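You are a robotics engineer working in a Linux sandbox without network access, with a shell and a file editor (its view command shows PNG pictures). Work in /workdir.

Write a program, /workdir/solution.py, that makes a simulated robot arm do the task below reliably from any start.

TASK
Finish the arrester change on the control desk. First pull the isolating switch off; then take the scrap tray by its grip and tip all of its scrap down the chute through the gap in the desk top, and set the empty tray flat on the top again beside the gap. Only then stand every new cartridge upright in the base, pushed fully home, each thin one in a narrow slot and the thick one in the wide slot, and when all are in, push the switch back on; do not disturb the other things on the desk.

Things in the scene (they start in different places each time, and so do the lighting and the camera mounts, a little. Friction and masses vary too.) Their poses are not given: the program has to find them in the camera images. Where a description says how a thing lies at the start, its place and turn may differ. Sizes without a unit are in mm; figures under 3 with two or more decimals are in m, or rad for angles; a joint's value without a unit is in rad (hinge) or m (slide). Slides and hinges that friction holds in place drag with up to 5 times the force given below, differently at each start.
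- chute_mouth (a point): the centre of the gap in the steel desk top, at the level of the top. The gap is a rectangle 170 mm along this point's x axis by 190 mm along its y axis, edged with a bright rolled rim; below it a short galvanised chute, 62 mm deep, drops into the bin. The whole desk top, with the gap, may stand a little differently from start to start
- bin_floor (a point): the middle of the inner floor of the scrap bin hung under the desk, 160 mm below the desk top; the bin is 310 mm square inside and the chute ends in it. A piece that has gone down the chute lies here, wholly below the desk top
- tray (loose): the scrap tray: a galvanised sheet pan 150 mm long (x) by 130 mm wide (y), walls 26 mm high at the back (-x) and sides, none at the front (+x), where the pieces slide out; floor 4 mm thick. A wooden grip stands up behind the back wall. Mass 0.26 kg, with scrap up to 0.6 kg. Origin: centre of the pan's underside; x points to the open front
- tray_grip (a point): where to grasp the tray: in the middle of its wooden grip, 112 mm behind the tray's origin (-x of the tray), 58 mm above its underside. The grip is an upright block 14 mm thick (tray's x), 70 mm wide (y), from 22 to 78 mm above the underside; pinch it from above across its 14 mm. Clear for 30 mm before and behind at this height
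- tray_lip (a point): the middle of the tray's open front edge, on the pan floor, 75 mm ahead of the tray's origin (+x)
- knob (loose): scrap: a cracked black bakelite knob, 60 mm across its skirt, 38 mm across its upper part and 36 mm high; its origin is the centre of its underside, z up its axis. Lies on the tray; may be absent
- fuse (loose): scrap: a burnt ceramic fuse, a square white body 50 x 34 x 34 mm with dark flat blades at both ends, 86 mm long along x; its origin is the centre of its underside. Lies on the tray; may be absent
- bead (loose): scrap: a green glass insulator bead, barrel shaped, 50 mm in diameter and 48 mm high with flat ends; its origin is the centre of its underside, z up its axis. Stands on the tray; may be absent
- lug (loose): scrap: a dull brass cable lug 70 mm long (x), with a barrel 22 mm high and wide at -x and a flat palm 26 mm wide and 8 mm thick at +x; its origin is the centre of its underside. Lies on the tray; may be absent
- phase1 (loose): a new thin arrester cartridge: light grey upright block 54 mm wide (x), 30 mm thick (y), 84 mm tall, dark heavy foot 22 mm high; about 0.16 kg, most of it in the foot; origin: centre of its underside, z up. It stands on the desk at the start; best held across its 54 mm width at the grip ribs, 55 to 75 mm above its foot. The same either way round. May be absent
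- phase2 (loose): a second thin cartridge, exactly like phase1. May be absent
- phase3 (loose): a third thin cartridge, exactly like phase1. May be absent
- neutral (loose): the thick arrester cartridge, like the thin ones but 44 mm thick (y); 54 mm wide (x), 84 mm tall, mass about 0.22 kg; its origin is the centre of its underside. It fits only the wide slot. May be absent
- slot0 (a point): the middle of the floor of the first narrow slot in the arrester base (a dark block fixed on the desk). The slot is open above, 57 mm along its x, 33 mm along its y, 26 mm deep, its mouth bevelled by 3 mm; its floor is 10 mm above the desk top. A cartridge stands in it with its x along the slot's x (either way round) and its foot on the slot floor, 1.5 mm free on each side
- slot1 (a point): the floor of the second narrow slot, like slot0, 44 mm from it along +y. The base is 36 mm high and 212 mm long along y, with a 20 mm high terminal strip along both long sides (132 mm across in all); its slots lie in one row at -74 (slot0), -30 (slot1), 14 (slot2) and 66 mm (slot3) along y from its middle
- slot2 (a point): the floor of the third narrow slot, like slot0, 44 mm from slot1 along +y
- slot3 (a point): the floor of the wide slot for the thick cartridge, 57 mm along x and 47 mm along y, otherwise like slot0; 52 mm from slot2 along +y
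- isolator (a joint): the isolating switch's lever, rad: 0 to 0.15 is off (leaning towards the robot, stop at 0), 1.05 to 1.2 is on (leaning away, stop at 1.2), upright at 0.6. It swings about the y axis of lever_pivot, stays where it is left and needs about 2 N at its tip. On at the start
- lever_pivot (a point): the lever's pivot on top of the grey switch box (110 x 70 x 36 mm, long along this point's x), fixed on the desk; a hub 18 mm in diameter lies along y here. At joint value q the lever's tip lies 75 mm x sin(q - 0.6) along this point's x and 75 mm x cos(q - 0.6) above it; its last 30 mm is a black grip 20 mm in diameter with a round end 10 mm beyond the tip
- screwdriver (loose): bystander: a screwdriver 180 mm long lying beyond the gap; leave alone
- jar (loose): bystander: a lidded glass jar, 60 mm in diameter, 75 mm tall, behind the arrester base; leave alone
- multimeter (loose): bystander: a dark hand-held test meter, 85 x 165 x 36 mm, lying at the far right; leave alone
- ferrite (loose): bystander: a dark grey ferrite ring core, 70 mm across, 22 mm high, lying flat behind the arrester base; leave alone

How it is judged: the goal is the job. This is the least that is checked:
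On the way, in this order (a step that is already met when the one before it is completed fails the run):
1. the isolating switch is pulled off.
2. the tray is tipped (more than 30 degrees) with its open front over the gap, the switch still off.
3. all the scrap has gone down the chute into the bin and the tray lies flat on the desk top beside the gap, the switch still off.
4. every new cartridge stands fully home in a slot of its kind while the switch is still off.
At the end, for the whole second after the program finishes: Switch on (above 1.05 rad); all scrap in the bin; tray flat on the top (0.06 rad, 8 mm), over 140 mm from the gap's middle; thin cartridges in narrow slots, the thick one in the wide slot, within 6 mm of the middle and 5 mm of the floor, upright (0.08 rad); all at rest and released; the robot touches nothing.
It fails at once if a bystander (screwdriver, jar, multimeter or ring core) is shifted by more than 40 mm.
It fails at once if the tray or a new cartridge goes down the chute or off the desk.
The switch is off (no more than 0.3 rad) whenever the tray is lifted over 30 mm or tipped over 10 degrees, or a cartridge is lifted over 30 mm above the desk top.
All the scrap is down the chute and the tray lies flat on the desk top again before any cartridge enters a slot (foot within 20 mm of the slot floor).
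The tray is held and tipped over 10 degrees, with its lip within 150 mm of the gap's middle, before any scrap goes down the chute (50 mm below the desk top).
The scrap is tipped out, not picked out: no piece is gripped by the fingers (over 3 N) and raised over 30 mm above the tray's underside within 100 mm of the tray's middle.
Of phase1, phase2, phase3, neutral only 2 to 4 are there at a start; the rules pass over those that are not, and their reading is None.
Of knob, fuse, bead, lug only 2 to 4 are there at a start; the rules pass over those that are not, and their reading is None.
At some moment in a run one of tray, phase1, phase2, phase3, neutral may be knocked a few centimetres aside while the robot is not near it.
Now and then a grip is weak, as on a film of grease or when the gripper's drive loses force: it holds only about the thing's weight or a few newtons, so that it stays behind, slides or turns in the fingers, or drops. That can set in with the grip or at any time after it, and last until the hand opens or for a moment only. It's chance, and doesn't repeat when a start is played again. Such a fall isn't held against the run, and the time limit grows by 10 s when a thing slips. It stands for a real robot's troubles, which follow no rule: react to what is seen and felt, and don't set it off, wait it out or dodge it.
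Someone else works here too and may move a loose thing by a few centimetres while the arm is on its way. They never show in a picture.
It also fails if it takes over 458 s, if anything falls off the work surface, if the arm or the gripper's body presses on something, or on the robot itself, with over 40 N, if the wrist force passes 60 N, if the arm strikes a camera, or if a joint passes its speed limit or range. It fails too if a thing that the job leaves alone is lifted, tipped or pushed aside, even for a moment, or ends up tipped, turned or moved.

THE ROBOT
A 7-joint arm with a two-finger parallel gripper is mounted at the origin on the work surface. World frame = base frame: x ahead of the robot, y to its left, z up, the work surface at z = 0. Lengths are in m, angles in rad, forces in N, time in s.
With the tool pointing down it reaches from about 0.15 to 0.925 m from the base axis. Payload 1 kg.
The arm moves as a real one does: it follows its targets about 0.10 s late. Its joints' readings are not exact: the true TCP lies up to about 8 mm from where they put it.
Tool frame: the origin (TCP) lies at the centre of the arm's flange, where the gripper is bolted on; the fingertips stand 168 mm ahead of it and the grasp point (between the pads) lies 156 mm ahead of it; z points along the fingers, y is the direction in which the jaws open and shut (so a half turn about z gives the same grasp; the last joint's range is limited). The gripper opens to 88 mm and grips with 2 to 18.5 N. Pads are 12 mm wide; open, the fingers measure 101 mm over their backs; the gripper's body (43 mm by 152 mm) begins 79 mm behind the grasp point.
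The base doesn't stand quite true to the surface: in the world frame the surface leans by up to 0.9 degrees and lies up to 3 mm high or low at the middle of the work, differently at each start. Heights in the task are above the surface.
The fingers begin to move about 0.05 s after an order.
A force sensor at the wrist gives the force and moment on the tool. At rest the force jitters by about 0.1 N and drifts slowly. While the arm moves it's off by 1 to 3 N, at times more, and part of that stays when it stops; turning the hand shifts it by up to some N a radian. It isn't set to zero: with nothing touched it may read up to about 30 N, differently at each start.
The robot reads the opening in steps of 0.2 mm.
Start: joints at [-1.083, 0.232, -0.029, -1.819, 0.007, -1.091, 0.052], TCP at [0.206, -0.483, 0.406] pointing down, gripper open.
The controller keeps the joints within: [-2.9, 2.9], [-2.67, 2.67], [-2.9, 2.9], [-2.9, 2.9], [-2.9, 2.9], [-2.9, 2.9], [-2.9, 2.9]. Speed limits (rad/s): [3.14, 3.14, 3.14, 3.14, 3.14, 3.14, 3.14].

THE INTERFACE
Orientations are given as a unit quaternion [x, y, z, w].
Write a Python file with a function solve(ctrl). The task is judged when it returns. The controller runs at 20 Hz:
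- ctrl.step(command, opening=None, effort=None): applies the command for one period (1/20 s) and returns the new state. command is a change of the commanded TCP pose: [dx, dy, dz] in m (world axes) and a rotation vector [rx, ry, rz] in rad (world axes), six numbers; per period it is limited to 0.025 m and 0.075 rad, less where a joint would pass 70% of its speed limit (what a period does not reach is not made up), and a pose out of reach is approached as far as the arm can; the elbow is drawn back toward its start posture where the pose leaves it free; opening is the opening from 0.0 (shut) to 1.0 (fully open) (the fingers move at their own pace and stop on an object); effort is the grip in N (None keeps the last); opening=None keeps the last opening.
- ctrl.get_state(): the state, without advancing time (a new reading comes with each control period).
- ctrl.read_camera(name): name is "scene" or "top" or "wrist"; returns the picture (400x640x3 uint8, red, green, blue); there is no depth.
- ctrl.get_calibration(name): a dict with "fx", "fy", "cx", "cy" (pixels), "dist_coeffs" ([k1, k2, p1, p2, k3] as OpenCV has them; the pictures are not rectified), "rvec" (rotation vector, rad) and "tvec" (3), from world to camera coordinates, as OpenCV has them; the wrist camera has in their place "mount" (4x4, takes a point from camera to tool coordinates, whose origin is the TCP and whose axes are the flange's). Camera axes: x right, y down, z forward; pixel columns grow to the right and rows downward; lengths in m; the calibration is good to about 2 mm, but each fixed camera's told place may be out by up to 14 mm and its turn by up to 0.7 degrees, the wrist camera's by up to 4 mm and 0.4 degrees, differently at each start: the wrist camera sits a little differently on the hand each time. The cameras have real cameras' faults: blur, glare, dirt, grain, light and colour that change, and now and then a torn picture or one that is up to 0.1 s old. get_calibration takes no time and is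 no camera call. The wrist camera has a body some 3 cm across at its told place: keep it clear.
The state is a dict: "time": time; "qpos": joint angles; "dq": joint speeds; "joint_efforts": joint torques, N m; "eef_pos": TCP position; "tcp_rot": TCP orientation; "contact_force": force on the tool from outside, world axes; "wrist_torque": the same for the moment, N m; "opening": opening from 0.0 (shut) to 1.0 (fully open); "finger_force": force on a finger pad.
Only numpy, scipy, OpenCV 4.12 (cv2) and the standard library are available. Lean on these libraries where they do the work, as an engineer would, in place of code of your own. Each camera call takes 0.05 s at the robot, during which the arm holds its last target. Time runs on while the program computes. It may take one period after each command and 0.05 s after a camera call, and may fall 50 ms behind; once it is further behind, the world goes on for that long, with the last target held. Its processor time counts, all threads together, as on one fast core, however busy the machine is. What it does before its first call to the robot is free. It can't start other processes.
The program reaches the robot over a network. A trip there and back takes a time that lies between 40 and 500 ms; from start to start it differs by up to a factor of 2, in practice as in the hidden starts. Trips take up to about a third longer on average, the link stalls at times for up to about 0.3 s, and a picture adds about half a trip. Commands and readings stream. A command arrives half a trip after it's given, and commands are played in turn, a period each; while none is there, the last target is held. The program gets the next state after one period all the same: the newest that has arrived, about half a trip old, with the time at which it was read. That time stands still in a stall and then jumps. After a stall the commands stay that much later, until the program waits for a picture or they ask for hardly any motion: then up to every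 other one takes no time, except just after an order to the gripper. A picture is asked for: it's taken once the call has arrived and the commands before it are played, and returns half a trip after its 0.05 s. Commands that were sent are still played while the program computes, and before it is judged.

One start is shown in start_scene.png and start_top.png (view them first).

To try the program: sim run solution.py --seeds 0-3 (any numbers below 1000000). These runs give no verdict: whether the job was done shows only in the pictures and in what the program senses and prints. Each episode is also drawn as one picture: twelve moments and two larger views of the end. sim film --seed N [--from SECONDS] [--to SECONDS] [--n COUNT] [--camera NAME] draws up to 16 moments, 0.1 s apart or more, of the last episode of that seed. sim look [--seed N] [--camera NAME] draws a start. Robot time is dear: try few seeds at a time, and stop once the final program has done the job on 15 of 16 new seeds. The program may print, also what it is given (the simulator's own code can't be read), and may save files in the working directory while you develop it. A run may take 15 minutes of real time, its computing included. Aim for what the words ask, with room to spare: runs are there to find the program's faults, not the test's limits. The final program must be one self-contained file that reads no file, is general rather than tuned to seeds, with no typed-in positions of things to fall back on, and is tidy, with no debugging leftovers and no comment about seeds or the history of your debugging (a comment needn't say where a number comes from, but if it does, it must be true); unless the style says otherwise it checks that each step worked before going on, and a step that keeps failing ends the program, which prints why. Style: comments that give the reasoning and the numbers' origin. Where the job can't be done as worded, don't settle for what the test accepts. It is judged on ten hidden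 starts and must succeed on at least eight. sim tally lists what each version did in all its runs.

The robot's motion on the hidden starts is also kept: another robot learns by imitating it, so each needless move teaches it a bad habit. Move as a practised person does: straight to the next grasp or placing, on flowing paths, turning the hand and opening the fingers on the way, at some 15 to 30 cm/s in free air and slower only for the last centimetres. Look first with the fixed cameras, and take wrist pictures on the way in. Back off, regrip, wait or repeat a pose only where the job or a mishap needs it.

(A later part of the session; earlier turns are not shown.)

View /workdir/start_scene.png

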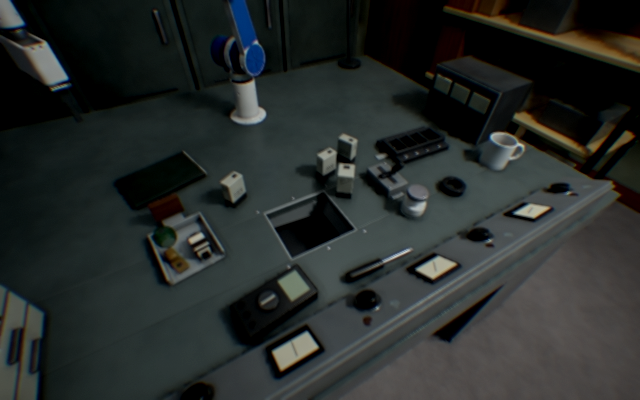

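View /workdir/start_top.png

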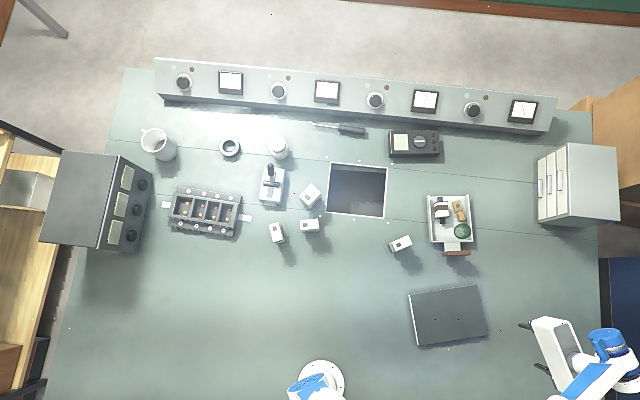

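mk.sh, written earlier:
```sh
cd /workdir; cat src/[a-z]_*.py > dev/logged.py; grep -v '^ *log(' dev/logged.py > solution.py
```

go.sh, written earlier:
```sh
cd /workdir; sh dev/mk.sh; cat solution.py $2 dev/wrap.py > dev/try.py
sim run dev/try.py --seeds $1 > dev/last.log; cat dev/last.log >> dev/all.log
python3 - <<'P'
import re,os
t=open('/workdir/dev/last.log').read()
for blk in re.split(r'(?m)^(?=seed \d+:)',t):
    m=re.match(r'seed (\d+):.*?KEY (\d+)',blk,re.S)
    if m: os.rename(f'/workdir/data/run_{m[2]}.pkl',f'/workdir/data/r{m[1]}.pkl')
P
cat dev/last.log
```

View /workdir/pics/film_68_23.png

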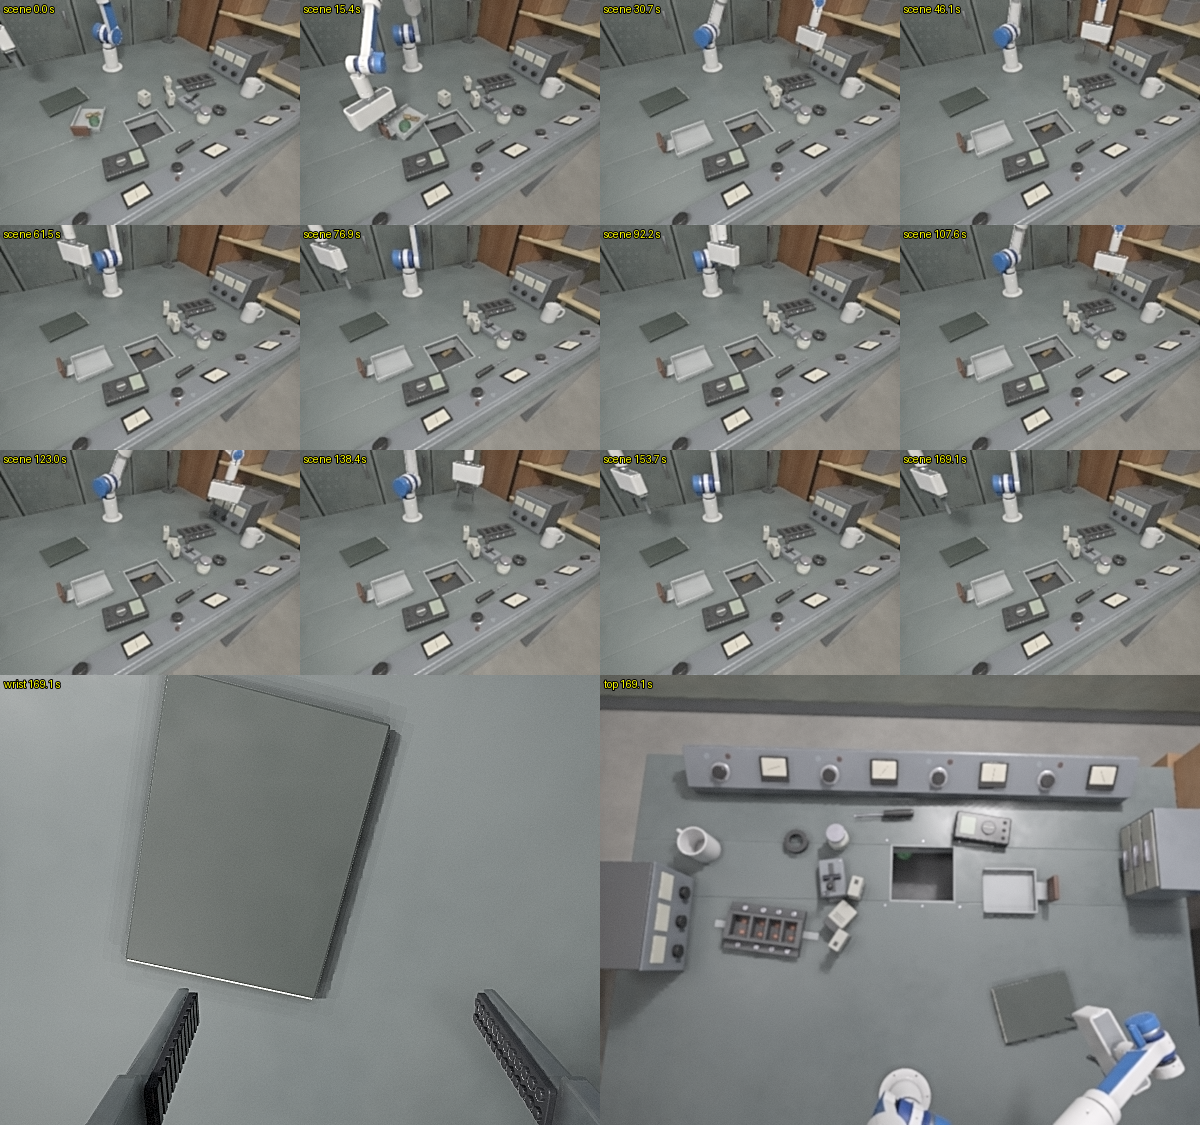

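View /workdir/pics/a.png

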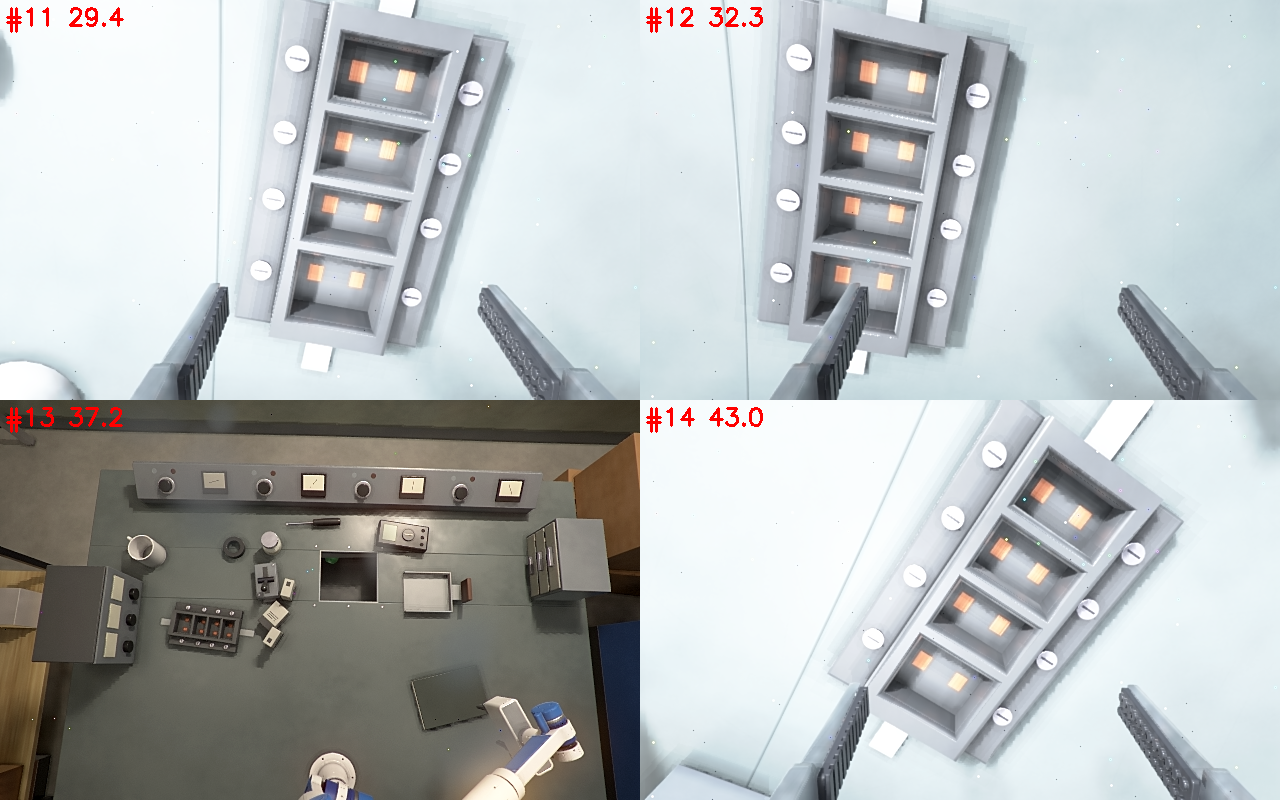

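```bash
cd /workdir && cat > dev/t23.py <<'E'
import sys,pickle,time; sys.path.insert(0,'/workdir')
from solution import *
np.set_printoptions(suppress=True,precision=3,linewidth=200)
R=pickle.load(open('/workdir/data/r23.pkl','rb'))
for i,(c,o,e,st) in enumerate(R['steps']):
    if 26.3<st['time']<29.5: print(i,round(st['time'],2),np.round(st['eef_pos'],3),round(st['opening']*88,1),round(st['finger_force'],1),o)
class C:
    k=0
    def get_calibration(s,n): return R['cal'][n]
    def get_state(s): return R['pics'][s.k][2]
    def read_camera(s,n): return R['pics'][s.k][1]
c=C(); arm=Arm(c); desk=Desk(arm.look_from_top())
err=np.array([-1.5,6.8,6.8])*1e-3; desk.shift(err); arm.top_camera[:3,3]+=err
cart=[x for x in desk.cartridges if x.thickness==44][0]; cart.handled=True; cart.doubt=KNOCK; cart.pose=pose(.457,.4,desk.height)
for near,r in (((.457,.4),.22),((.457,.3),.22),((.5,.18),.36)):
    c.k=13; v=arm.look_from_top(); desk.update_from_top(v); desk.erase_others(v,cart); t=time.process_time()
    m=fallen_candidates(v,44,np.r_[near,desk.height],r,desk.wedged_poses(),desk.first_view)
    print(near,r,round(time.process_time()-t,1),[(round(x.score,2),np.round(apply(x.pose,.042*Z)*1e3),round(lean_of(x.pose),2)) for x in m[:4]])
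E
python3 dev/t23.py
```

```text
415 26.34 [0.472 0.03  0.285] 53.7 18.5 None
416 26.38 [0.472 0.038 0.29 ] 53.7 18.5 None
417 26.43 [0.471 0.05  0.295] 53.7 18.5 None
418 26.49 [0.47  0.064 0.301] 53.7 18.5 None
419 26.53 [0.47  0.075 0.305] 53.7 18.5 None
420 26.56 [0.469 0.081 0.308] 53.7 18.5 None
421 26.61 [0.469 0.094 0.313] 53.7 18.5 None
422 26.68 [0.468 0.113 0.32 ] 53.7 18.5 None
423 26.74 [0.467 0.127 0.325] 53.7 18.5 None
424 26.81 [0.466 0.144 0.329] 53.7 18.5 None
425 26.86 [0.465 0.157 0.332] 53.7 18.5 None
426 26.91 [0.465 0.171 0.333] 53.7 18.5 None
427 26.96 [0.464 0.184 0.334] 53.7 18.5 0.6704545454545454
428 27.01 [0.463 0.197 0.334] 53.7 18.5 None
429 27.03 [0.463 0.204 0.334] 53.7 18.5 None
430 27.08 [0.462 0.218 0.334] 53.7 18.5 None
431 27.16 [0.461 0.238 0.333] 53.7 18.5 0.0
432 27.21 [0.46  0.251 0.332] 53.7 18.5 None
433 27.26 [0.46  0.265 0.33 ] 55.0 0.0 None
434 27.29 [0.459 0.274 0.33 ] 57.0 0.0 None
435 27.34 [0.459 0.287 0.328] 58.3 0.0 None
436 27.4 [0.458 0.303 0.327] 58.7 0.0 None
437 27.45 [0.458 0.316 0.325] 58.3 0.0 None
438 27.5 [0.457 0.329 0.323] 52.7 0.0 None
439 27.56 [0.456 0.345 0.321] 43.1 0.0 None
440 27.61 [0.455 0.358 0.319] 34.2 0.0 None
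441 28.08 [0.452 0.403 0.312] 0.4 0.0 1.0
442 28.13 [0.452 0.403 0.311] 0.4 0.0 None
443 28.18 [0.452 0.403 0.311] 0.4 0.0 None
444 28.23 [0.452 0.404 0.311] 0.4 0.0 None
445 28.28 [0.452 0.404 0.311] 0.4 0.0 None
446 28.33 [0.452 0.404 0.311] 0.7 0.0 None
447 28.38 [0.452 0.404 0.311] 5.6 0.0 None
448 28.42 [0.452 0.404 0.311] 10.6 0.0 None
449 28.46 [0.452 0.404 0.311] 17.8 0.0 None
450 28.5 [0.452 0.404 0.312] 25.1 0.0 1.0
451 28.53 [0.452 0.404 0.313] 31.4 0.0 None
452 28.58 [0.452 0.404 0.316] 40.5 0.0 None
453 28.68 [0.452 0.404 0.327] 59.2 0.0 None
454 28.73 [0.452 0.404 0.333] 68.7 0.0 None
455 28.78 [0.452 0.404 0.337] 78.0 0.0 None
456 28.82 [0.452 0.404 0.338] 83.9 0.0 None
457 28.87 [0.452 0.405 0.339] 86.2 0.0 None
458 28.93 [0.453 0.405 0.337] 87.5 0.0 None
459 28.98 [0.453 0.404 0.336] 87.8 0.0 None
(0.457, 0.4) 0.22 2.6 []
(0.457, 0.3) 0.22 3.1 []
(0.5, 0.18) 0.36 5.1 []
```

```bash
cd /workdir && cat >> dev/t23.py <<'E'
ims=[]
for k in (0,13,16,43):
    im=R['pics'][k][1][150:270,200:330]; ims.append(cv2.resize(im,None,fx=4,fy=4,interpolation=cv2.INTER_CUBIC))
cv2.imwrite('pics/a.png',np.vstack([np.hstack(ims[:2]),np.hstack(ims[2:])])[...,::-1])
E
sed -i 's/^for near,r in (.*/for near,r in ():/' dev/t23.py; python3 dev/t23.py >/dev/null
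```

View /workdir/pics/a.png

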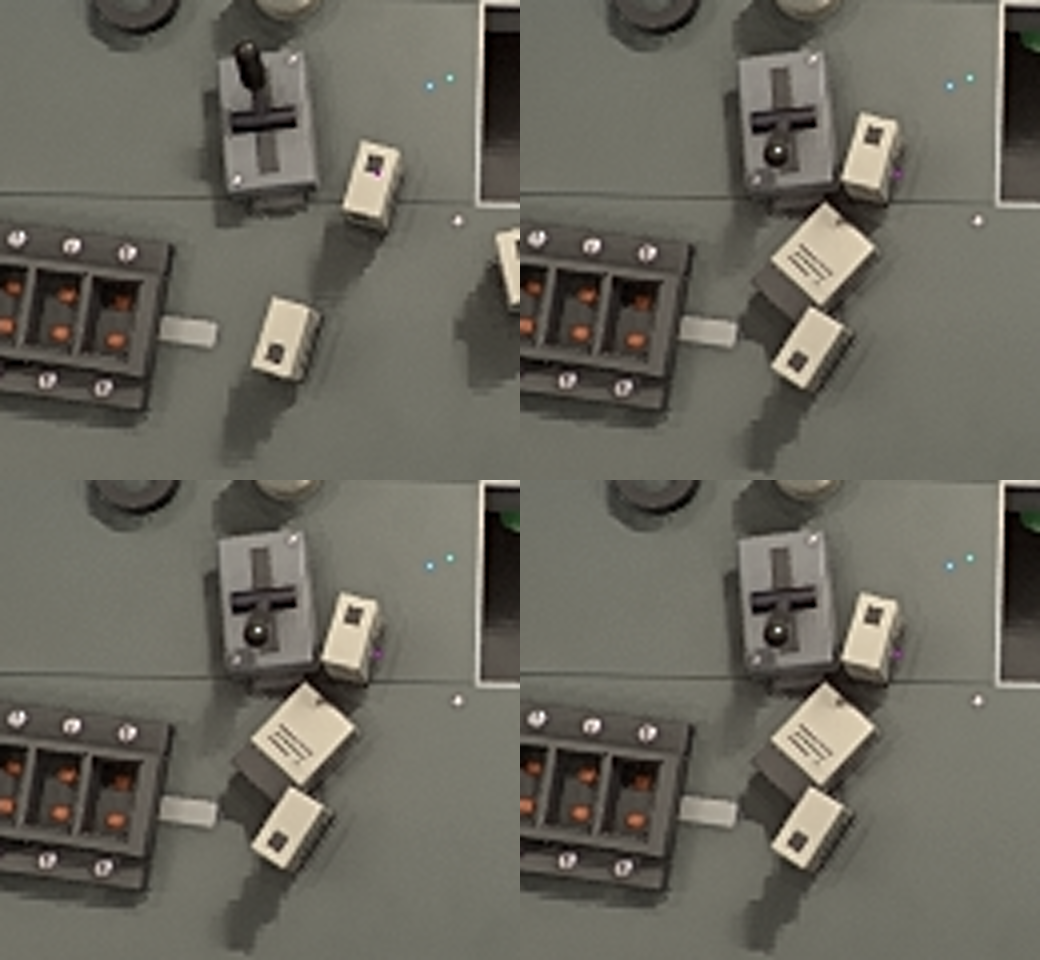

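```bash
cd /workdir && cat >> dev/t23.py <<'E'
c.k=13; v=arm.look_from_top(); desk.update_from_top(v); print([(x.thickness,x.doubt,x.pose[:3,3]) for x in desk.cartridges]); desk.erase_others(v,cart)
model=FALLEN_CARTRIDGE[44]; near=np.array([.457,.3,desk.height]); radius=.22
tips = [0 * X] + [angle * axis for axis in (X, Y) for angle in (0.35, 0.7, 1.1, np.pi / 2)]
search = Search(v, near[:2] - radius, near[:2] + radius, 0.003, near[2], reach=0.06)
peaks=[]
for tip, lift in itertools.product(tips, (0.0, 0.017, 0.034)):
    attitudes = [pose(z=lift) @ turn @ resting(tip, 44) for turn in turns(0, 2 * np.pi - 0.15, 0.15)]
    peaks += search.peaks(model, attitudes, 6, 0.012, sides=True)
for p in sorted(peaks,key=lambda p:-p.score)[:25]:
    print(round(float(p.score),2),np.round(apply(p.pose,.042*Z)*1e3),round(lean_of(p.pose),2),light_over_dark(v,p.pose,44),round(v.score(model,p.pose,1.5),2),round(desk.first_view.score(model,p.pose,1.5),2))
print(len(peaks))
E
python3 dev/t23.py | tail -28
```

```text
459 28.98 [0.453 0.404 0.336] 87.8 0.0 None
[(44, 0.09, array([0.457, 0.4  , 0.007])), (30, 0.0, array([0.555, 0.145, 0.007])), (30, 0.0, array([0.408, 0.187, 0.007]))]
0.7 [444. 401.  88.] 0.35 True 0.8 0.79
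0.66 [444. 407.  71.] 0.35 True 0.83 0.83
0.66 [450. 449.  54.] 0.35 True 0.71 0.72
0.65 [420. 338.  29.] 1.57 False 0.74 0.72
0.65 [417. 329.  63.] 1.57 False 0.73 0.71
0.64 [420. 335.  46.] 1.57 False 0.74 0.73
0.64 [447. 437.  88.] 0.35 True 0.7 0.71
0.64 [603. 233.  56.] 0.35 True 0.58 0.56
0.64 [414. 311.  34.] 1.57 False 0.7 0.69
0.63 [426. 380.  29.] 1.57 False 0.75 0.75
0.63 [435. 320.  54.] 0.35 True 0.68 0.68
0.63 [441. 365.  71.] 0.35 True 0.79 0.8
0.63 [432. 428.  29.] 1.57 True 0.73 0.73
0.62 [432. 425.  46.] 1.57 False 0.72 0.73
0.62 [423. 371.  71.] 0.35 True 0.74 0.73
0.62 [429. 416.  63.] 1.57 True 0.73 0.73
0.62 [411. 329.  56.] 0.35 True 0.72 0.71
0.62 [447. 443.  71.] 0.35 True 0.71 0.72
0.62 [426. 368.  63.] 1.57 False 0.76 0.76
0.62 [414. 341.  68.] 1.57 False 0.66 0.66
0.62 [420. 383.  68.] 1.57 False 0.68 0.67
0.61 [426. 374.  46.] 1.57 False 0.75 0.75
0.61 [546. 227.  56.] 0.35 True 0.58 0.57
0.61 [429. 446.  71.] 0.35 True 0.69 0.71
0.61 [429. 440.  88.] 0.35 True 0.7 0.71
162
```

```bash
cd /workdir && python3 - <<'E'
import sys; sys.path.insert(0,'dev'); from ed import *
sub(D,'''def fallen_candidates(view, thickness, near, radius, guesses, before=None):
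    """Matches, best first, of a cartridge in any attitude, on the desk or propped on something up to
    36 mm high. What the same camera already showed in the view `before` is something else."""
''','''def fallen_candidates(view, thickness, near, radius, guesses):
    """Matches, best first, of a cartridge in any attitude, on the desk or propped on something up to 36 mm high."""
''')
sub(D,'''        return (light_over_dark(view, T, thickness)
                and (before is None or before.score(model, T, 1.5) < 0.75 * view.score(model, T, 1.5)))
''','''        return light_over_dark(view, T, thickness)
''')
sub(D,'''        self.first_view = view
        self.cartridges = []
''','''        self.cartridges = []
''')
sub(D,'''            raise Mishap("the top camera shows fewer than two cartridges")
''','''            raise Mishap("the top camera shows fewer than two cartridges")
        self.erase_others(view, None)
        self.first_view = view
''')
sub(D,'''    def has_room_for(self''','''    def new_light_patch(self, view, cartridge):
        """Where the top camera shows something as light and large as a cartridge's side
        that was not there at the start and is no other known thing; None if it does not."""
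        corner, shape, cell, height = (0.22, -0.3), (140, 230), 0.004, self.height + 0.035
        spots = np.insert(corner + cell * np.indices(shape).reshape(2, -1).T, 2, height, axis=1)
        self.erase_others(view, cartridge)
        now, before = (v.overhead(v.channels[GREY], corner, shape, cell, height) for v in (view, self.first_view))
        now, before = (np.nan_to_num(tones - np.nanmedian(tones)) for tones in (now, before))
        gain = now - np.maximum(ndimage.maximum_filter(before, 3), 0)
        gain.flat[view.behind_any(spots) | (Bulk(self.tray, PAN_BOX).distance(spots) < KNOCK)] = 0
        gain = ndimage.median_filter(gain, 7)
        return spots[ndimage.uniform_filter(gain, 7).argmax()] if gain.max() > 0.4 else None

    def has_room_for(self''')
E
grep -n "def hidden" -A10 src/c_vision.py; grep -n "def find_from_top" -A20 src/g_job.py; grep -l "top fallen" data/*.pkl; grep -n "^seed\|top fallen" dev/all.log | awk -F: '{print $2":"$3}' | cut -c1-120 | grep -B1 "top fallen" | head -40
```

```text
80:    def hidden(self, points, boxes=()):
81-        """Which points lie outside the picture, or behind a known thing or one of the (pose, box) pairs."""
82-        u, v = np.clip(self.project(points), 0, np.subtract(PICTURE_SIZE, 1)).astype(int).T
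83-        hidden = ~self.usable[v, u]
84-        for T, box in [*self.blocked, *boxes]:
85-            hidden |= self.behind(points, T, box)
86-        return hidden
87-
88-    def behind(self, points, T, box):
89-        origin = apply(inv(T), points)
90-        ray = apply(inv(T), self.camera[:3, 3]) - origin + 1e-9
453:    def find_from_top(self, cartridge):
454-        """Only says where to hover next."""
455-        desk = self.desk
456-        view = self.stand_aside()
457-        desk.update_from_top(view)
458-        if cartridge.doubt:
459-            near = cartridge.middle if cartridge.lost_near is None else cartridge.lost_near
460-            desk.erase_others(view, cartridge)
461-            matches = fallen_candidates(view, cartridge.thickness, np.r_[near[:2], desk.height], 0.22,
462-                                        desk.wedged_poses(), desk.first_view)
463-            log("top fallen?", *[f"{m.score:.2f} {show(m.pose)}" for m in matches[:2]])
464-            if matches and matches[0].score > 0.55:
465-                cartridge.pose, cartridge.lost_near = matches[0].pose, near
466-            elif cartridge.certain:
467-                cartridge.pose = pose(*near[:2], desk.height)
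468-            else:
469-                desk.cartridges.remove(cartridge)                   # neither camera bears out the first sighting
470-
471-    def is_home(self, T, slot):
472-        off = inv(self.desk.slot_pose(slot)) @ T
473-        return np.linalg.norm(off[:2, 3]) < 0.005 and off[2, 3] < 0.004 and lean_of(off) < 0.06
data/r23.pkl
seed 23: ran (169.08 s, 31.82 s of it while the program computed)
     37.2 #13 top fallen?:
     49.7 #16 top fallen?:
     62.6 #19 top fallen?:
     76.3 #22 top fallen?:
     88.7 #25 top fallen?:
    101.8 #28 top fallen?:
    115.6 #31 top fallen?:
    128.3 #34 top fallen?:
    141.1 #37 top fallen?:
    153.9 #40 top fallen?:
    165.8 #43 top fallen?:
```

```bash
cd /workdir && python3 - <<'E'
import sys; sys.path.insert(0,'dev'); from ed import *
sub(D,'view.behind_any(spots)','view.hidden(spots)')
between(J,'''        if cartridge.doubt:
            near = cartridge.middle if''','''    def is_home(self''','''        if cartridge.doubt:
            patch = desk.new_light_patch(view, cartridge)
            log("top patch", patch)
            if patch is not None:
                cartridge.pose, cartridge.handled = pose(*patch[:2], desk.height), True
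            elif not cartridge.certain:
                desk.cartridges.remove(cartridge)                   # neither camera bears out the first sighting

''')
sub(D,'''        self.lost_near = None         # the hand's place when it was missed
''','')
sub(D,'''self.handled = False          # whether it has been gripped, and so may have fallen''','''self.handled = False          # whether it has been gripped or upset, and so may have fallen''')
sub(J,'''        """The hand was moving, so its place is only where to start looking."""
        cartridge.lost_near = self.arm.hand[:3, 3]
        cartridge.pose, cartridge.doubt = pose(*cartridge.lost_near[:2], self.desk.height), KNOCK
''','''        """It may have bounced, so where it was last felt is only where to start looking."""
        cartridge.pose, cartridge.doubt = pose(*self.arm.last_felt[:2], self.desk.height), KNOCK
''')
sub(A,'''        self.order = {}               # the gripper order to go out with the next command
''','''        self.order = {}               # the gripper order to go out with the next command
        self.last_felt = None         # the hand's place when its pads last pressed on something
''')
sub(A,'''        self.stance, self.order = stance, {}
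''','''        self.stance, self.order = stance, {}
        if self.state["finger_force"] > 0.5:
            self.last_felt = self.hand[:3, 3]
''')
sub(D,'''
    def likely(T):
        return light_over_dark(view, T, thickness)

''','''    likely = partial(light_over_dark, view, thickness)
''')
sub(D,'def light_over_dark(view, T, thickness):','def light_over_dark(view, thickness, T):')
sub('a_head.py','from collections import namedtuple\n','from collections import namedtuple\nfrom functools import partial\n')
E
sh dev/mk.sh; python3 -m pyflakes solution.py; grep -n "light_over_dark\|lost_near" solution.py
cat > dev/tpatch.py <<'E'
import sys,pickle,time,glob; sys.path.insert(0,'/workdir')
from solution import *
np.set_printoptions(suppress=True,precision=3,linewidth=200)
tiles=[]
for seed in (5,6,13,14,15,16,17,22,23,24,25):
    R=pickle.load(open(f'/workdir/data/r{seed}.pkl','rb'))
    class C:
        k=0
        def get_calibration(s,n): return R['cal'][n]
        def get_state(s): return R['pics'][s.k][2]
        def read_camera(s,n): return R['pics'][s.k][1]
    c=C(); arm=Arm(c); desk=Desk(arm.look_from_top())
    tops=[k for k,p in enumerate(R['pics']) if p[0]=='top' and k and p[2]['eef_pos'][1]<-0.3 and p[2]['eef_pos'][0]<0.25]
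    for k in tops[:1]+tops[1:][-1:]+['end']:
        if k=='end': R['pics'].append(('top',R['end']['top'],R['steps'][-1][3],0)); k=-1
        c.k=k; arm.state=c.get_state(); v=arm.look_from_top()
        desk.tray=pose(desk.gap[0,3]-.08,desk.gap[1,3]-.27,0,np.pi/2)
        for x in desk.cartridges: x.doubt=0
        desk.update_from_top(v); t=time.process_time(); p=desk.new_light_patch(v,None)
        print(seed,k,p,round(time.process_time()-t,2))
        im=v.picture.copy()
        if p is not None: cv2.circle(im,tuple(int(a) for a in v.project(p[None])[0]),14,(255,0,0),1)
        im=cv2.resize(im[110:310,110:410],None,fx=1.25,fy=1.25); cv2.putText(im,f'{seed} {k}',(3,15),0,.5,(255,255,0),1); tiles.append(im)
while len(tiles)%4: tiles.append(0*tiles[0])
cv2.imwrite('pics/a.png',np.vstack([np.hstack(tiles[i:i+4]) for i in range(0,len(tiles),4)])[...,::-1])
E
python3 dev/tpatch.py
```

View /workdir/pics/a.png

```text
742:def light_over_dark(view, thickness, T):
758:    likely = partial(light_over_dark, view, thickness)
5 11 [0.404 0.168 0.035] 0.07
5 52 [0.5   0.468 0.035] 0.06
5 -1 [0.5   0.468 0.035] 0.06
6 12 None 0.07
6 -1 [0.552 0.472 0.035] 0.05
13 -1 [0.564 0.46  0.035] 0.08
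14 12 [ 0.776 -0.3    0.035] 0.09
14 -1 None 0.06
15 -1 [0.58  0.396 0.035] 0.05
16 -1 [ 0.22  -0.224  0.035] 0.07
17 -1 None 0.06
22 -1 [0.652 0.336 0.035] 0.05
23 13 [0.488 0.164 0.035] 0.06
23 43 [0.488 0.164 0.035] 0.06
23 -1 [0.488 0.164 0.035] 0.06
24 -1 [0.504 0.52  0.035] 0.05
25 -1 [0.484 0.456 0.035] 0.05
```

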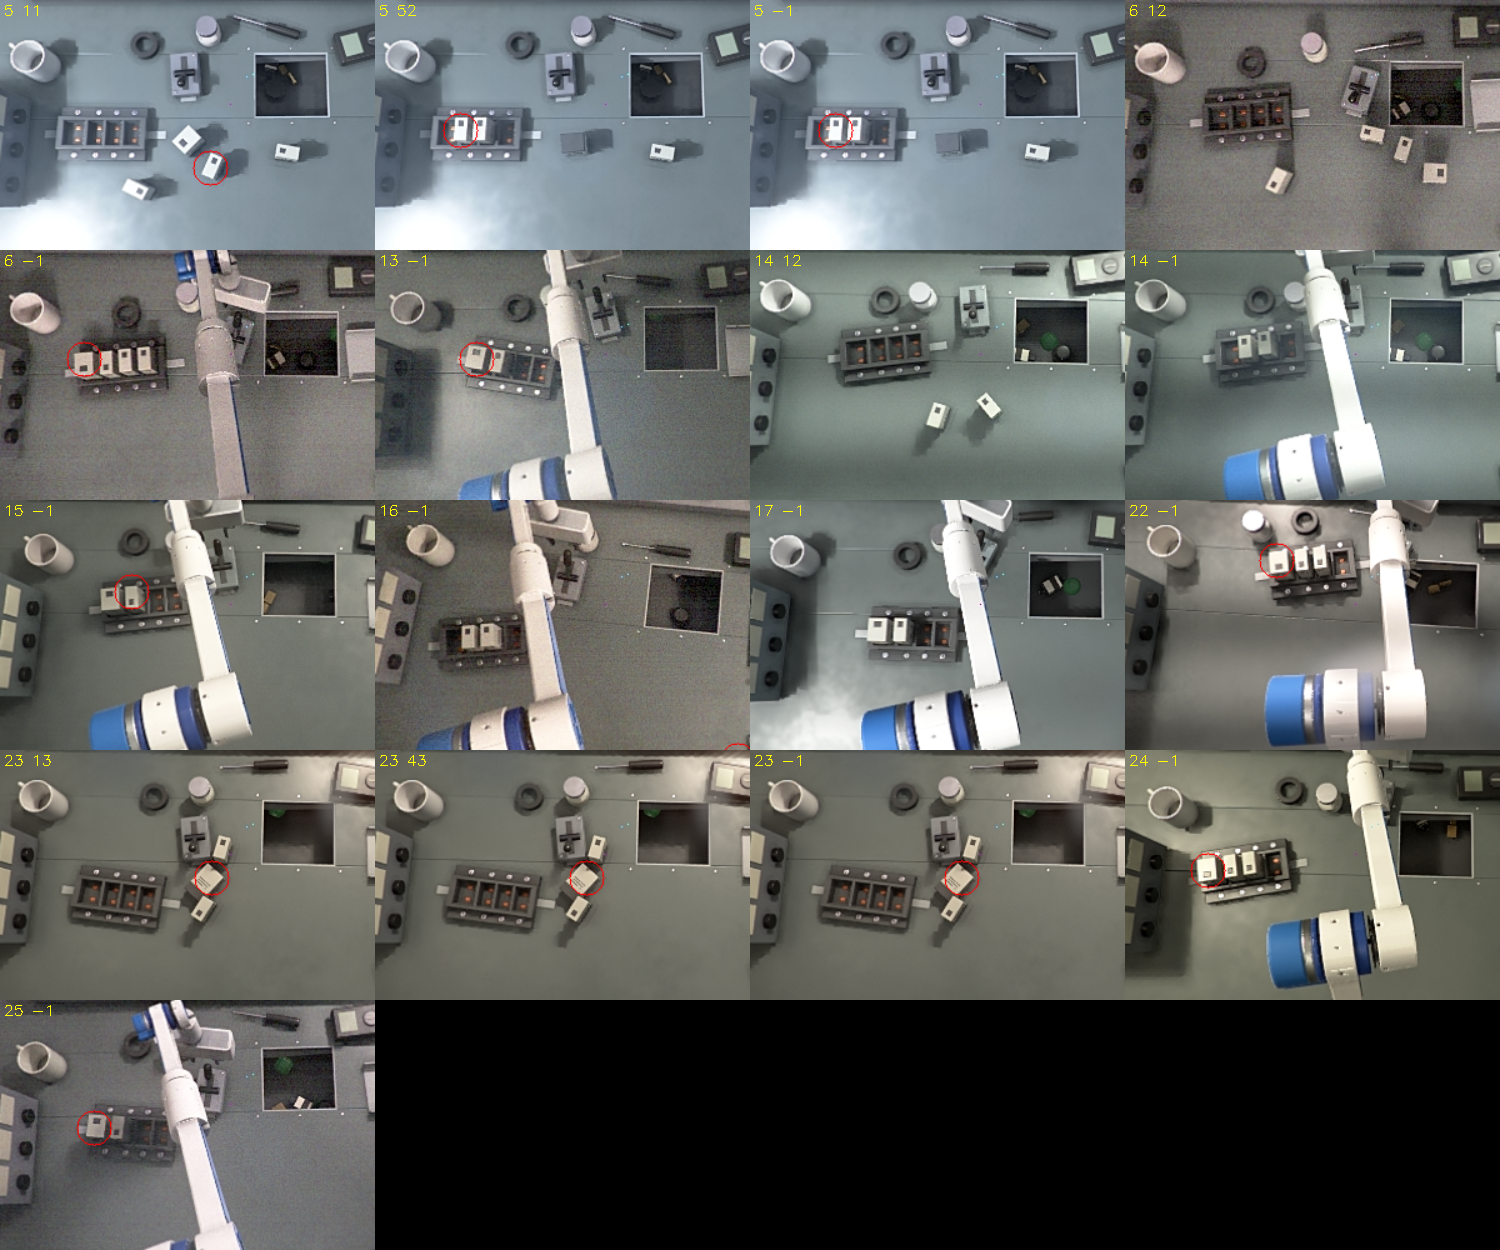

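```bash
cd /workdir && python3 - <<'E'
import sys; sys.path.insert(0,'dev'); from ed import *
sub(D,'(0.22, -0.3), (140, 230), 0.004','(0.25, -0.2), (125, 200), 0.004')
sub(D,'''        gain.flat[view.hidden(spots) | (Bulk(self.tray, PAN_BOX).distance(spots) < KNOCK)] = 0
''','''        gain.flat[view.hidden(spots) | (Bulk(self.tray, PAN_BOX).distance(spots) < KNOCK)
                  | (Bulk(self.gap, GAP_BOX).distance(spots) == 0) | (Bulk(self.meter, METER_BOX).distance(spots) == 0)] = 0
''')
between(J,'''    def find_from_top(self''','''    def is_home(self''','''    def find_from_top(self, cartridge):
        """Only says where to hover next."""
        desk = self.desk
        if not cartridge.certain:                                   # a real one is taken up again from the next picture
            desk.cartridges.remove(cartridge)
        view = self.stand_aside()
        desk.update_from_top(view)
        patch = desk.new_light_patch(view, cartridge) if cartridge.certain and cartridge.doubt else None
        log("top patch", patch)
        if patch is not None:
            cartridge.pose, cartridge.handled = pose(*patch[:2], desk.height), True

''')
E
sh dev/mk.sh; python3 -m pyflakes solution.py; python3 dev/tpatch.py | grep -v "^2[245]"; sh dev/go.sh 23,26 dev/drop.py | cut -c1-200
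```

```text
5 11 [0.406 0.168 0.035] 0.05
5 52 [0.498 0.472 0.035] 0.05
5 -1 [0.498 0.472 0.035] 0.07
6 12 None 0.06
6 -1 [0.55  0.476 0.035] 0.06
13 -1 [0.562 0.46  0.035] 0.04
14 12 None 0.05
14 -1 None 0.04
15 -1 [0.582 0.396 0.035] 0.04
16 -1 None 0.04
17 -1 None 0.05
23 13 [0.486 0.164 0.035] 0.05
23 43 [0.486 0.164 0.035] 0.05
23 -1 [0.486 0.164 0.035] 0.05
seed 23: stopped at 114.73 s: the arm or the gripper's body pressed on something with over 40 N (gripper body/arm wrist3 on isolator_c1) (114.73 s, 10.52 s of it while the program computed)
  peaks (forces smoothed over 0.04 s; joint_speed as a share of its limit): {'wrist_N': 41.87, 'joint_speed': 0.58}; upsets: ['phase2 was moved 27 mm at 3.6 s', 'neutral knocked at 38.5 s']
  printed:
      0.3 #0 gap 0.85 [616.5 -54.3   0. ] [-0.5  0.   0. ]
      0.3 #0 base 0.85 [442.4 395.4   0. ] [-6.8  0.   0. ]
      0.3 #0 switch 0.87 [591.2 209.3   0. ] [7. 0. 0.]
      0.3 #0 tray 0.85 [ 439.  -283.9    0. ] [150.7   0.    0. ]
      0.3 #0 jar [710.5 197.7   0. ] [0. 0. 0.] 0.96
      0.3 #0 top: [44 0.93 [474.   1.]] [30 0.88 [534. 121.]] [30 0.87 [417. 184.]]
      1.1 #1 fingers 0.96 [-0.7  1.3 -4.2] [-0. -0.  0.]
      5.3 #2 switch 0.87 [589.8 216.1   6.6] [ 7.1 -0.  -0. ] [-1.4  6.8  6.6]
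      5.3 #2 lever 1.115 0.82 2.2
      8.6 #3 lever -0.015 0.99 4.2
     12.0 #4 tray 0.99 [ 440.7 -277.3    7.3] [150.5   0.2   0.1] [ 3.1 -0.2  0.6]
     13.7 #5 top: [44 0.91 [471.   7.]] [30 0.88 [555. 145.]] [30 0.86 [414. 190.]]
     18.1 #6 tray in hand 0.68 0.68 [-112.5   -1.2   48.7] [-89.9   0.5  -0.1]
     18.1 #6 bare? 3
     20.8 #7 down 0.97 [ 563.1 -297.1    8.1] [89.5  0.  -0.5]
     23.8 #8 wrist: [44 0.98 [473.5   8.2   6.6] [13.6 -0.1  0.1]]
     25.3 #9 top: [30 0.89 [555. 145.]] [30 0.86 [414. 190.]]
     25.3 #9 WILL DROP 13 0.46
     26.5 #9 CARTRIDGE ALARM [470.4  77.  150.8] [-79.7  -0.    0.1] 53.7 0.0
    seating: a cartridge slipped out of the fingers
     28.9 #11 wrist: [44 0.95 [458.9  32.3   7.4] [10.5 -0.1  0.2]] [30 0.28 [472.5  -2.1   6.2] [-169.9   -0.     0. ]]
     30.5 #12 top: [30 0.86 [414. 190.]]
     34.1 #13 held 0.85 [  0.    0.7 -64.4] [90.  -0.1  0.5] 53.7
     34.1 #13 base 0.9 [440.5 403.7   4.1] [-7.  -0.   0.2] [-0.6  1.4 -2.5]
     36.7 #14 seated 0.94 [0.  0.8 0.3] [-0.  -0.2  0.5] [0. 0.]
     39.4 #15 wrist: [30 0.98 [416.7 192.    3.8] [164.7   0.1  -0.1]] [44 0.49 [508.6 178.8   7.2] [-161.9    0.    -0. ]]
     41.1 #16 top: [30 0.89 [555. 145.]]
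     41.1 #16 WILL DROP 26 0.23
     41.5 #16 CARTRIDGE ALARM [416.8 191.6  67.3] [-105.3   -0.     0. ] 54.0 7.689351886510849
    seating: the grip is weak, taking it again
     43.0 #17 top: [30 0.89 [555. 145.]]
     45.8 #18 held 0.85 [ -1.1   0.9 -62.2] [-90.    0.2  -0.7] 53.7
     45.8 #18 base 0.91 [440.9 403.5   4.7] [-6.9 -0.   0.3] [ 0.4 -0.2  0.6]
     48.4 #19 seated 0.91 [-0.2  0.7  0.4] [-180.     0.3   -0.4] [0. 0.]
     51.2 #20 wrist: [30 0.98 [556.6 146.2   6.9] [-13.9  -0.1   0.2]]
     52.6 #21 top:
     52.6 #21 WILL DROP 29 0.26
     54.6 #21 CARTRIDGE ALARM [453.5 343.2 191.8] [-97.9   0.1   0.2] 53.7 0.0
    seating: a cartridge slipped out of the fingers
     56.8 #23 wrist: [30 0.45 [538.2 322.4   5.6] [-82.2  -0.    0. ]] [30 0.20 [628.8 299.    7.6] [-92.3  -0.    0. ]]
     56.8 #23 wrist: [30 0.41 [526.4 229.2   6.5] [133.1  -0.    0. ]] [44 0.37 [530.6 324.8   6.7] [-120.7   -0.    -0. ]]
     56.8 #23 fallen? 0.61 [443.8 300.1  43.2] [175.6  -9.9  -6. ] 0.59 [451.2 384.8  11.6] [-7.4  4.3 92.1]
     59.5 #24 two views 0.63 0.51 [437.4 324.1  56.9] [178.5 -16.  -30.6]
     63.6 #25 top: [30 0.85 [576. 349.]]
     63.6 #25 top patch None
    seating: a cartridge is not where it was
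     68.0 #26 wrist:
     68.0 #26 wrist:
     68.0 #26 fallen? 0.83 [532.5 347.8  34.2] [-173.2  -89.1    5.9] 0.83 [532.6 347.6  35.1] [14.2 89.1  1.5]
     70.2 #27 two views 0.77 0.77 [532.1 348.2  33.6] [  0.3  89.6 -12.8]
     70.2 #27 stand clear 4 [ 0.6   0.36  0.04  0.23  0.   -0.  ] [ 0.48  0.22  0.04  0.    0.01 -0.  ] 0.05
     74.6 #28 top: [30 0.55 [681. 193.]]
    seating: a cartridge had to be put in the clear first
     81.2 #29 wrist:
     81.2 #29 wrist: [44 0.41 [518.  231.2   7.4] [-22.6   0.   -0. ]] [44 0.49 [506.7 276.7   6.1] [179.8  -0.    0. ]]
     81.2 #29 fallen? 0.68 [522.4 224.2  42. ] [ 170.4  -84.1 -168.8] 0.68 [418.3 224.2  36.7] [35.8 84.6 34.9]
     84.5 #30 two views 0.76 0.76 [415.  222.6  31.3] [-27.9  88.  -28.2]
     84.5 #30 stand clear 1 [ 0.45  0.22  0.04  3.13 -0.8   0.02] [ 0.45  0.22  0.04  3.14  0.74 -0.  ] 0.05
    seating: the fingers met something on the way down
     93.2 #31 wrist: [30 0.42 [495.  232.1   4.5] [2.1 0.  0. ]] [44 0.51 [499.1 269.4   6.2] [-44.8  -0.   -0. ]]
     93.2 #31 wrist: [30 0.44 [500.2 271.1   7.5] [-48.5  -0.   -0. ]] [44 0.42 [451.4 252.8   6.4] [146.5  -0.    0. ]]
     93.2 #31 fallen? 0.77 [416.  221.6  32.3] [169.6 -87.7  11.7] 0.77 [416.  221.6  32.3] [-10.   87.8 -11.3]
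     96.1 #32 two views 0.74 0.74 [415.9 221.6  31. ] [-12.2  88.5 -13.2]
     96.1 #32 stand clear 4 [ 0.48  0.22  0.04  0.02  0.   -0.01] [ 0.48  0.22  0.04  0.    0.03 -0.  ] 0.05
    100.8 #33 top: [30 0.55 [681. 193.]]
    seating: a cartridge had to be put in the clear first
    106.3 #34 wrist:
    106.3 #34 wrist: [44 0.47 [515.3 233.7   6.9] [2.4 0.  0. ]] [44 0.50 [506.5 276.4   6.4] [179.2  -0.    0. ]]
    106.3 #34 fallen? 0.77 [419.6 225.8  46.7] [  7.6 -86.4 170.4] 0.68 [520.  223.7  33.7] [-31.4 -86.1  29.7]
    108.8 #35 two views 0.79 0.79 [414.  225.2  32.1] [-7.9 88.9 -6.7]
    108.8 #35 stand clear 1 [ 0.47  0.22  0.04  3.12 -0.8   0.  ] [ 0.45  0.22  0.06  3.14  0.75 -0.  ] 0.05
seed 26: ran (147.22 s, 10.78 s of it while the program computed)
  peaks (forces smoothed over 0.04 s; joint_speed as a share of its limit): {'wrist_N': 28.12, 'joint_speed': 0.67}; upsets: ['tray knocked at 60.2 s']
  printed:
      0.3 #0 gap 0.81 [588.9 -31.3   0. ] [-1.4  0.   0. ]
      0.3 #0 base 0.82 [554.4 323.3   0. ] [4.3 0.  0. ]
      0.3 #0 switch 0.87 [629.8 122.3   0. ] [-11.1   0.    0. ]
      0.3 #0 tray 0.74 [ 450.2 -347.     0. ] [126.7   0.    0. ]
      0.3 #0 jar [674.9 268.7   0. ] [0. 0. 0.] 0.75
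      0.3 #0 top: [30 0.89 [429. -14.]] [30 0.89 [426. 133.]] [44 0.88 [522. 151.]] [30 0.88 [ 447. -116.]]
      1.4 #1 fingers 0.93 [ 1.6 -0.  -1.8] [-0. -0. -0.]
      5.3 #2 switch 0.83 [647.  116.2  -0.3] [-11.6  -0.   -0. ] [17.2 -6.1 -0.3]
      5.3 #2 lever 1.11 0.87 0.4
      8.6 #3 lever 0.05 0.91 1.5
     12.2 #4 tray 0.94 [ 468.8 -359.1    4.6] [126.2   0.1   0.1] [ 1.4 -6.1  4.9]
     13.7 #5 top: [30 0.89 [447. -20.]] [30 0.88 [441. 127.]] [44 0.88 [540. 145.]] [30 0.86 [ 465. -122.]] [44 0.59 [ 417. -296.]]
     18.1 #6 tray in hand 0.78 0.78 [-112.2   -0.5   49. ] [-89.8   0.1  -0. ]
     18.1 #6 bare? 13
     20.9 #7 down 0.9 [ 550.5 -286.1    2.9] [88.5  0.1 -0.2]
     23.5 #8 wrist: [30 0.87 [ 463.4 -124.7    2. ] [10.2 -0.1  0. ]]
     24.9 #9 top: [44 0.88 [540. 145.]] [30 0.88 [447. -20.]] [30 0.88 [441. 127.]]
     24.9 #9 WILL DROP 38 0.47
     27.5 #9 CARTRIDGE ALARM [532.5 259.3 155.8] [-85.   -0.    0.1] 50.1 0.0
    seating: a cartridge slipped out of the fingers
     30.3 #11 wrist: [44 0.99 [537.4 145.5   2.1] [-117.2   -0.    -0. ]] [30 0.73 [440.  128.9  -0.6] [40.1 -0.  -0.1]]
     30.3 #11 wrist: [44 0.99 [537.4 145.5   2.1] [-117.2   -0.    -0. ]] [30 0.73 [440.  128.9  -0.6] [40.1 -0.  -0.1]]
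     30.3 #11 fallen? 0.68 [441.  236.4  29.9] [158.3  89.6 -64.7] 0.55 [440.6 164.4  22.2] [ 42.8   0.2 -94.5]
     32.9 #12 two views 0.7 0.7 [440.3 236.6  28.4] [-30.5  89.7 106.5]
     32.9 #12 stand clear 1 [ 0.39  0.19  0.03  0.75 -0.48 -0.  ] [0.39 0.21 0.07 1.06 1.09 0.  ] 0.05
     38.5 #13 top: [30 0.89 [447. -20.]] [44 0.87 [540. 145.]]
     45.2 #13 CATCH UP [-0.005 -0.004 -0.009  0.204 -0.013  0.221]
    seating: a cartridge had to be put in the clear first
     50.3 #14 wrist: [30 0.90 [385.2 205.    0.2] [59.  -0.  -0.1]]
     53.5 #15 top: [30 0.90 [447. -20.]] [30 0.88 [441. 127.]] [44 0.87 [540. 145.]]
     56.4 #16 held 0.81 [ -0.5   0.3 -60.3] [90.1 -0.   0.4] 53.7
     56.4 #16 base 0.84 [572.9 320.3   3.1] [ 3.9 -0.1  0.1] [1.3 3.2 3.4]
     59.0 #17 seated 0.87 [0.7 0.7 0.5] [ 0.1 -0.1  0.4] [0. 0.]
     61.3 #18 wrist: [44 0.84 [537.3 145.9   1.5] [-117.3    0.1    0. ]]
     62.7 #19 top: [30 0.89 [447. -20.]]
     62.7 #19 WILL DROP 25 0.24
     64.5 #19 CARTRIDGE ALARM [556.  283.6 185.1] [-60.9   0.    0.3] 54.8 0.0
    seating: a cartridge slipped out of the fingers
     67.1 #21 wrist: [30 0.81 [440.3 130.5   0.9] [39.7 -0.  -0. ]] [44 0.33 [677.5 240.9   0.7] [52. -0.  0.]]
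     67.1 #21 wrist: [30 0.81 [440.3 130.5   0.9] [39.7 -0.1 -0. ]]
     67.1 #21 fallen? 0.59 [541.7 277.8  22. ] [-140.7    3.   -16.5] 0.55 [538.5 282.8  16.9] [-137.5    2.6  -17.9]
     70.1 #22 two views 0.55 0.55 [552.4 262.2  33.3] [-137.     4.3   -7.4]
     74.9 #23 top: [30 0.89 [441. 127.]] [30 0.88 [447. -20.]]
     74.9 #23 top patch [0.578      0.268      0.03468521]
    seating: a cartridge is not where it was
     79.2 #24 wrist:
     79.2 #24 wrist:
     79.2 #24 fallen? 0.76 [557.3 246.4  38.4] [-138.3    0.4   -0.3] 0.76 [557.4 246.4  38.8] [-138.5    0.5   -0.4]
     82.2 #25 two views 0.8 0.77 [557.7 246.6  37.2] [-138.4    1.3    0.1]
     84.2 #26 top: [30 0.89 [447. -20.]]
     86.6 #27 held 0.89 [  0.1   1.7 -61.6] [-90.    1.2  -0.5] 53.7
     86.6 #27 base 0.85 [571.9 320.5   1.9] [ 3.9 -0.1  0.2] [-1.   0.2 -1.2]
     89.3 #28 seated 0.87 [ 0.4 -0.2  0.8] [179.9   1.1  -0.5] [0. 0.]
     92.0 #29 wrist: [30 0.83 [440.3 129.1   0.5] [40.6 -0.1  0. ]]
     93.4 #30 top: [30 0.89 [447. -20.]]
     93.4 #30 WILL DROP 18 0.21
     95.0 #30 CARTRIDGE ALARM [537.1 245.5 165.1] [-75.6   0.1   0.3] 46.2 0.0
    seating: a cartridge slipped out of the fingers
     96.9 #31 wrist: [30 0.61 [456.6 178.   -5.1] [-165.1    0.     0. ]]
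     96.9 #31 wrist: [30 0.61 [456.6 178.   -5.1] [-165.1    0.     0. ]]
     96.9 #31 fallen? 0.79 [500.7 201.2  28.9] [-177.7   89.1  -14. ] 0.79 [501.  201.   29.7] [172.3  89.3 -23.9]
     99.3 #32 two views 0.77 0.77 [500.7 201.3  28.4] [-164.5   89.4   -0.6]
     99.3 #32 stand clear 1 [ 0.44  0.18  0.03  0.28 -0.48  0.  ] [ 0.46  0.18  0.07  0.01  1.08 -0.  ] 0.05
    104.2 #33 top: [30 0.90 [447. -20.]]
    seating: a cartridge had to be put in the clear first
    113.9 #34 wrist: [30 0.89 [448.9 176.2  -1.5] [ 1.  -0.   0.1]]
    117.0 #35 top: [30 0.89 [447. -20.]]
    119.7 #36 shifted? 0.64 0.9 [ -1.1   0.3 -58.9] [-90.1  -0.1  -1.4]
    119.7 #36 held 0.9 [ -1.1   0.3 -58.9] [-90.1  -0.1  -1.4] 53.7
    119.7 #36 base 0.76 [572.  317.8   1.9] [ 3.9 -0.1  0.2] [ 0.1 -2.7  0. ]
    123.3 #37 seated 0.92 [0.5 0.4 0.6] [-0.  -0.1 -1.7] [0. 0.]
    126.3 #38 wrist: [30 0.94 [446.3 -22.6   1.4] [33.   0.  -0.2]]
    127.7 #39 top:
    127.7 #39 WILL DROP 15 0.3
    128.1 #39 CARTRIDGE ALARM [446.1 -22.3  64.4] [122.9   0.   -0. ] 54.0 6.904979199171066
    seating: the grip is weak, taking it again
    129.8 #40 top:
    130.2 #40 CARTRIDGE ALARM [446.7 -22.7  64.4] [122.9  -0.2  -0.1] 54.0 4.236840829253197
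    seating: the grip is weak, taking it again
    131.8 #41 top:
    134.9 #42 shifted? 0.5 0.89 [ -4.2   0.5 -61.2] [-90.   -0.   -1.9]
    134.9 #42 held 0.89 [ -4.2   0.5 -61.2] [-90.   -0.   -1.9] 53.7
    134.9 #42 base 0.8 [572.6 317.9   2.3] [ 3.9 -0.  -0. ] [0.6 0.1 0.3]
    138.4 #43 seated 0.93 [0.7 0.  0.8] [-0.  -0.2 -1.9] [0. 0.]
    141.1 #44 switch 0.85 [650.9 114.4   2.1] [-11.2  -0.1  -0. ] [ 4.  -1.8  2.4]
    141.1 #44 lever 0.045 0.93 2.1
    144.4 #45 lever 1.15 0.96 4.4
    Done.
    KEY 1799225115501008
seed 23 drawn, picture: /workdir/pics/film_70_23.png
seed 26 drawn, picture: /workdir/pics/film_70_26.png
2 run
```

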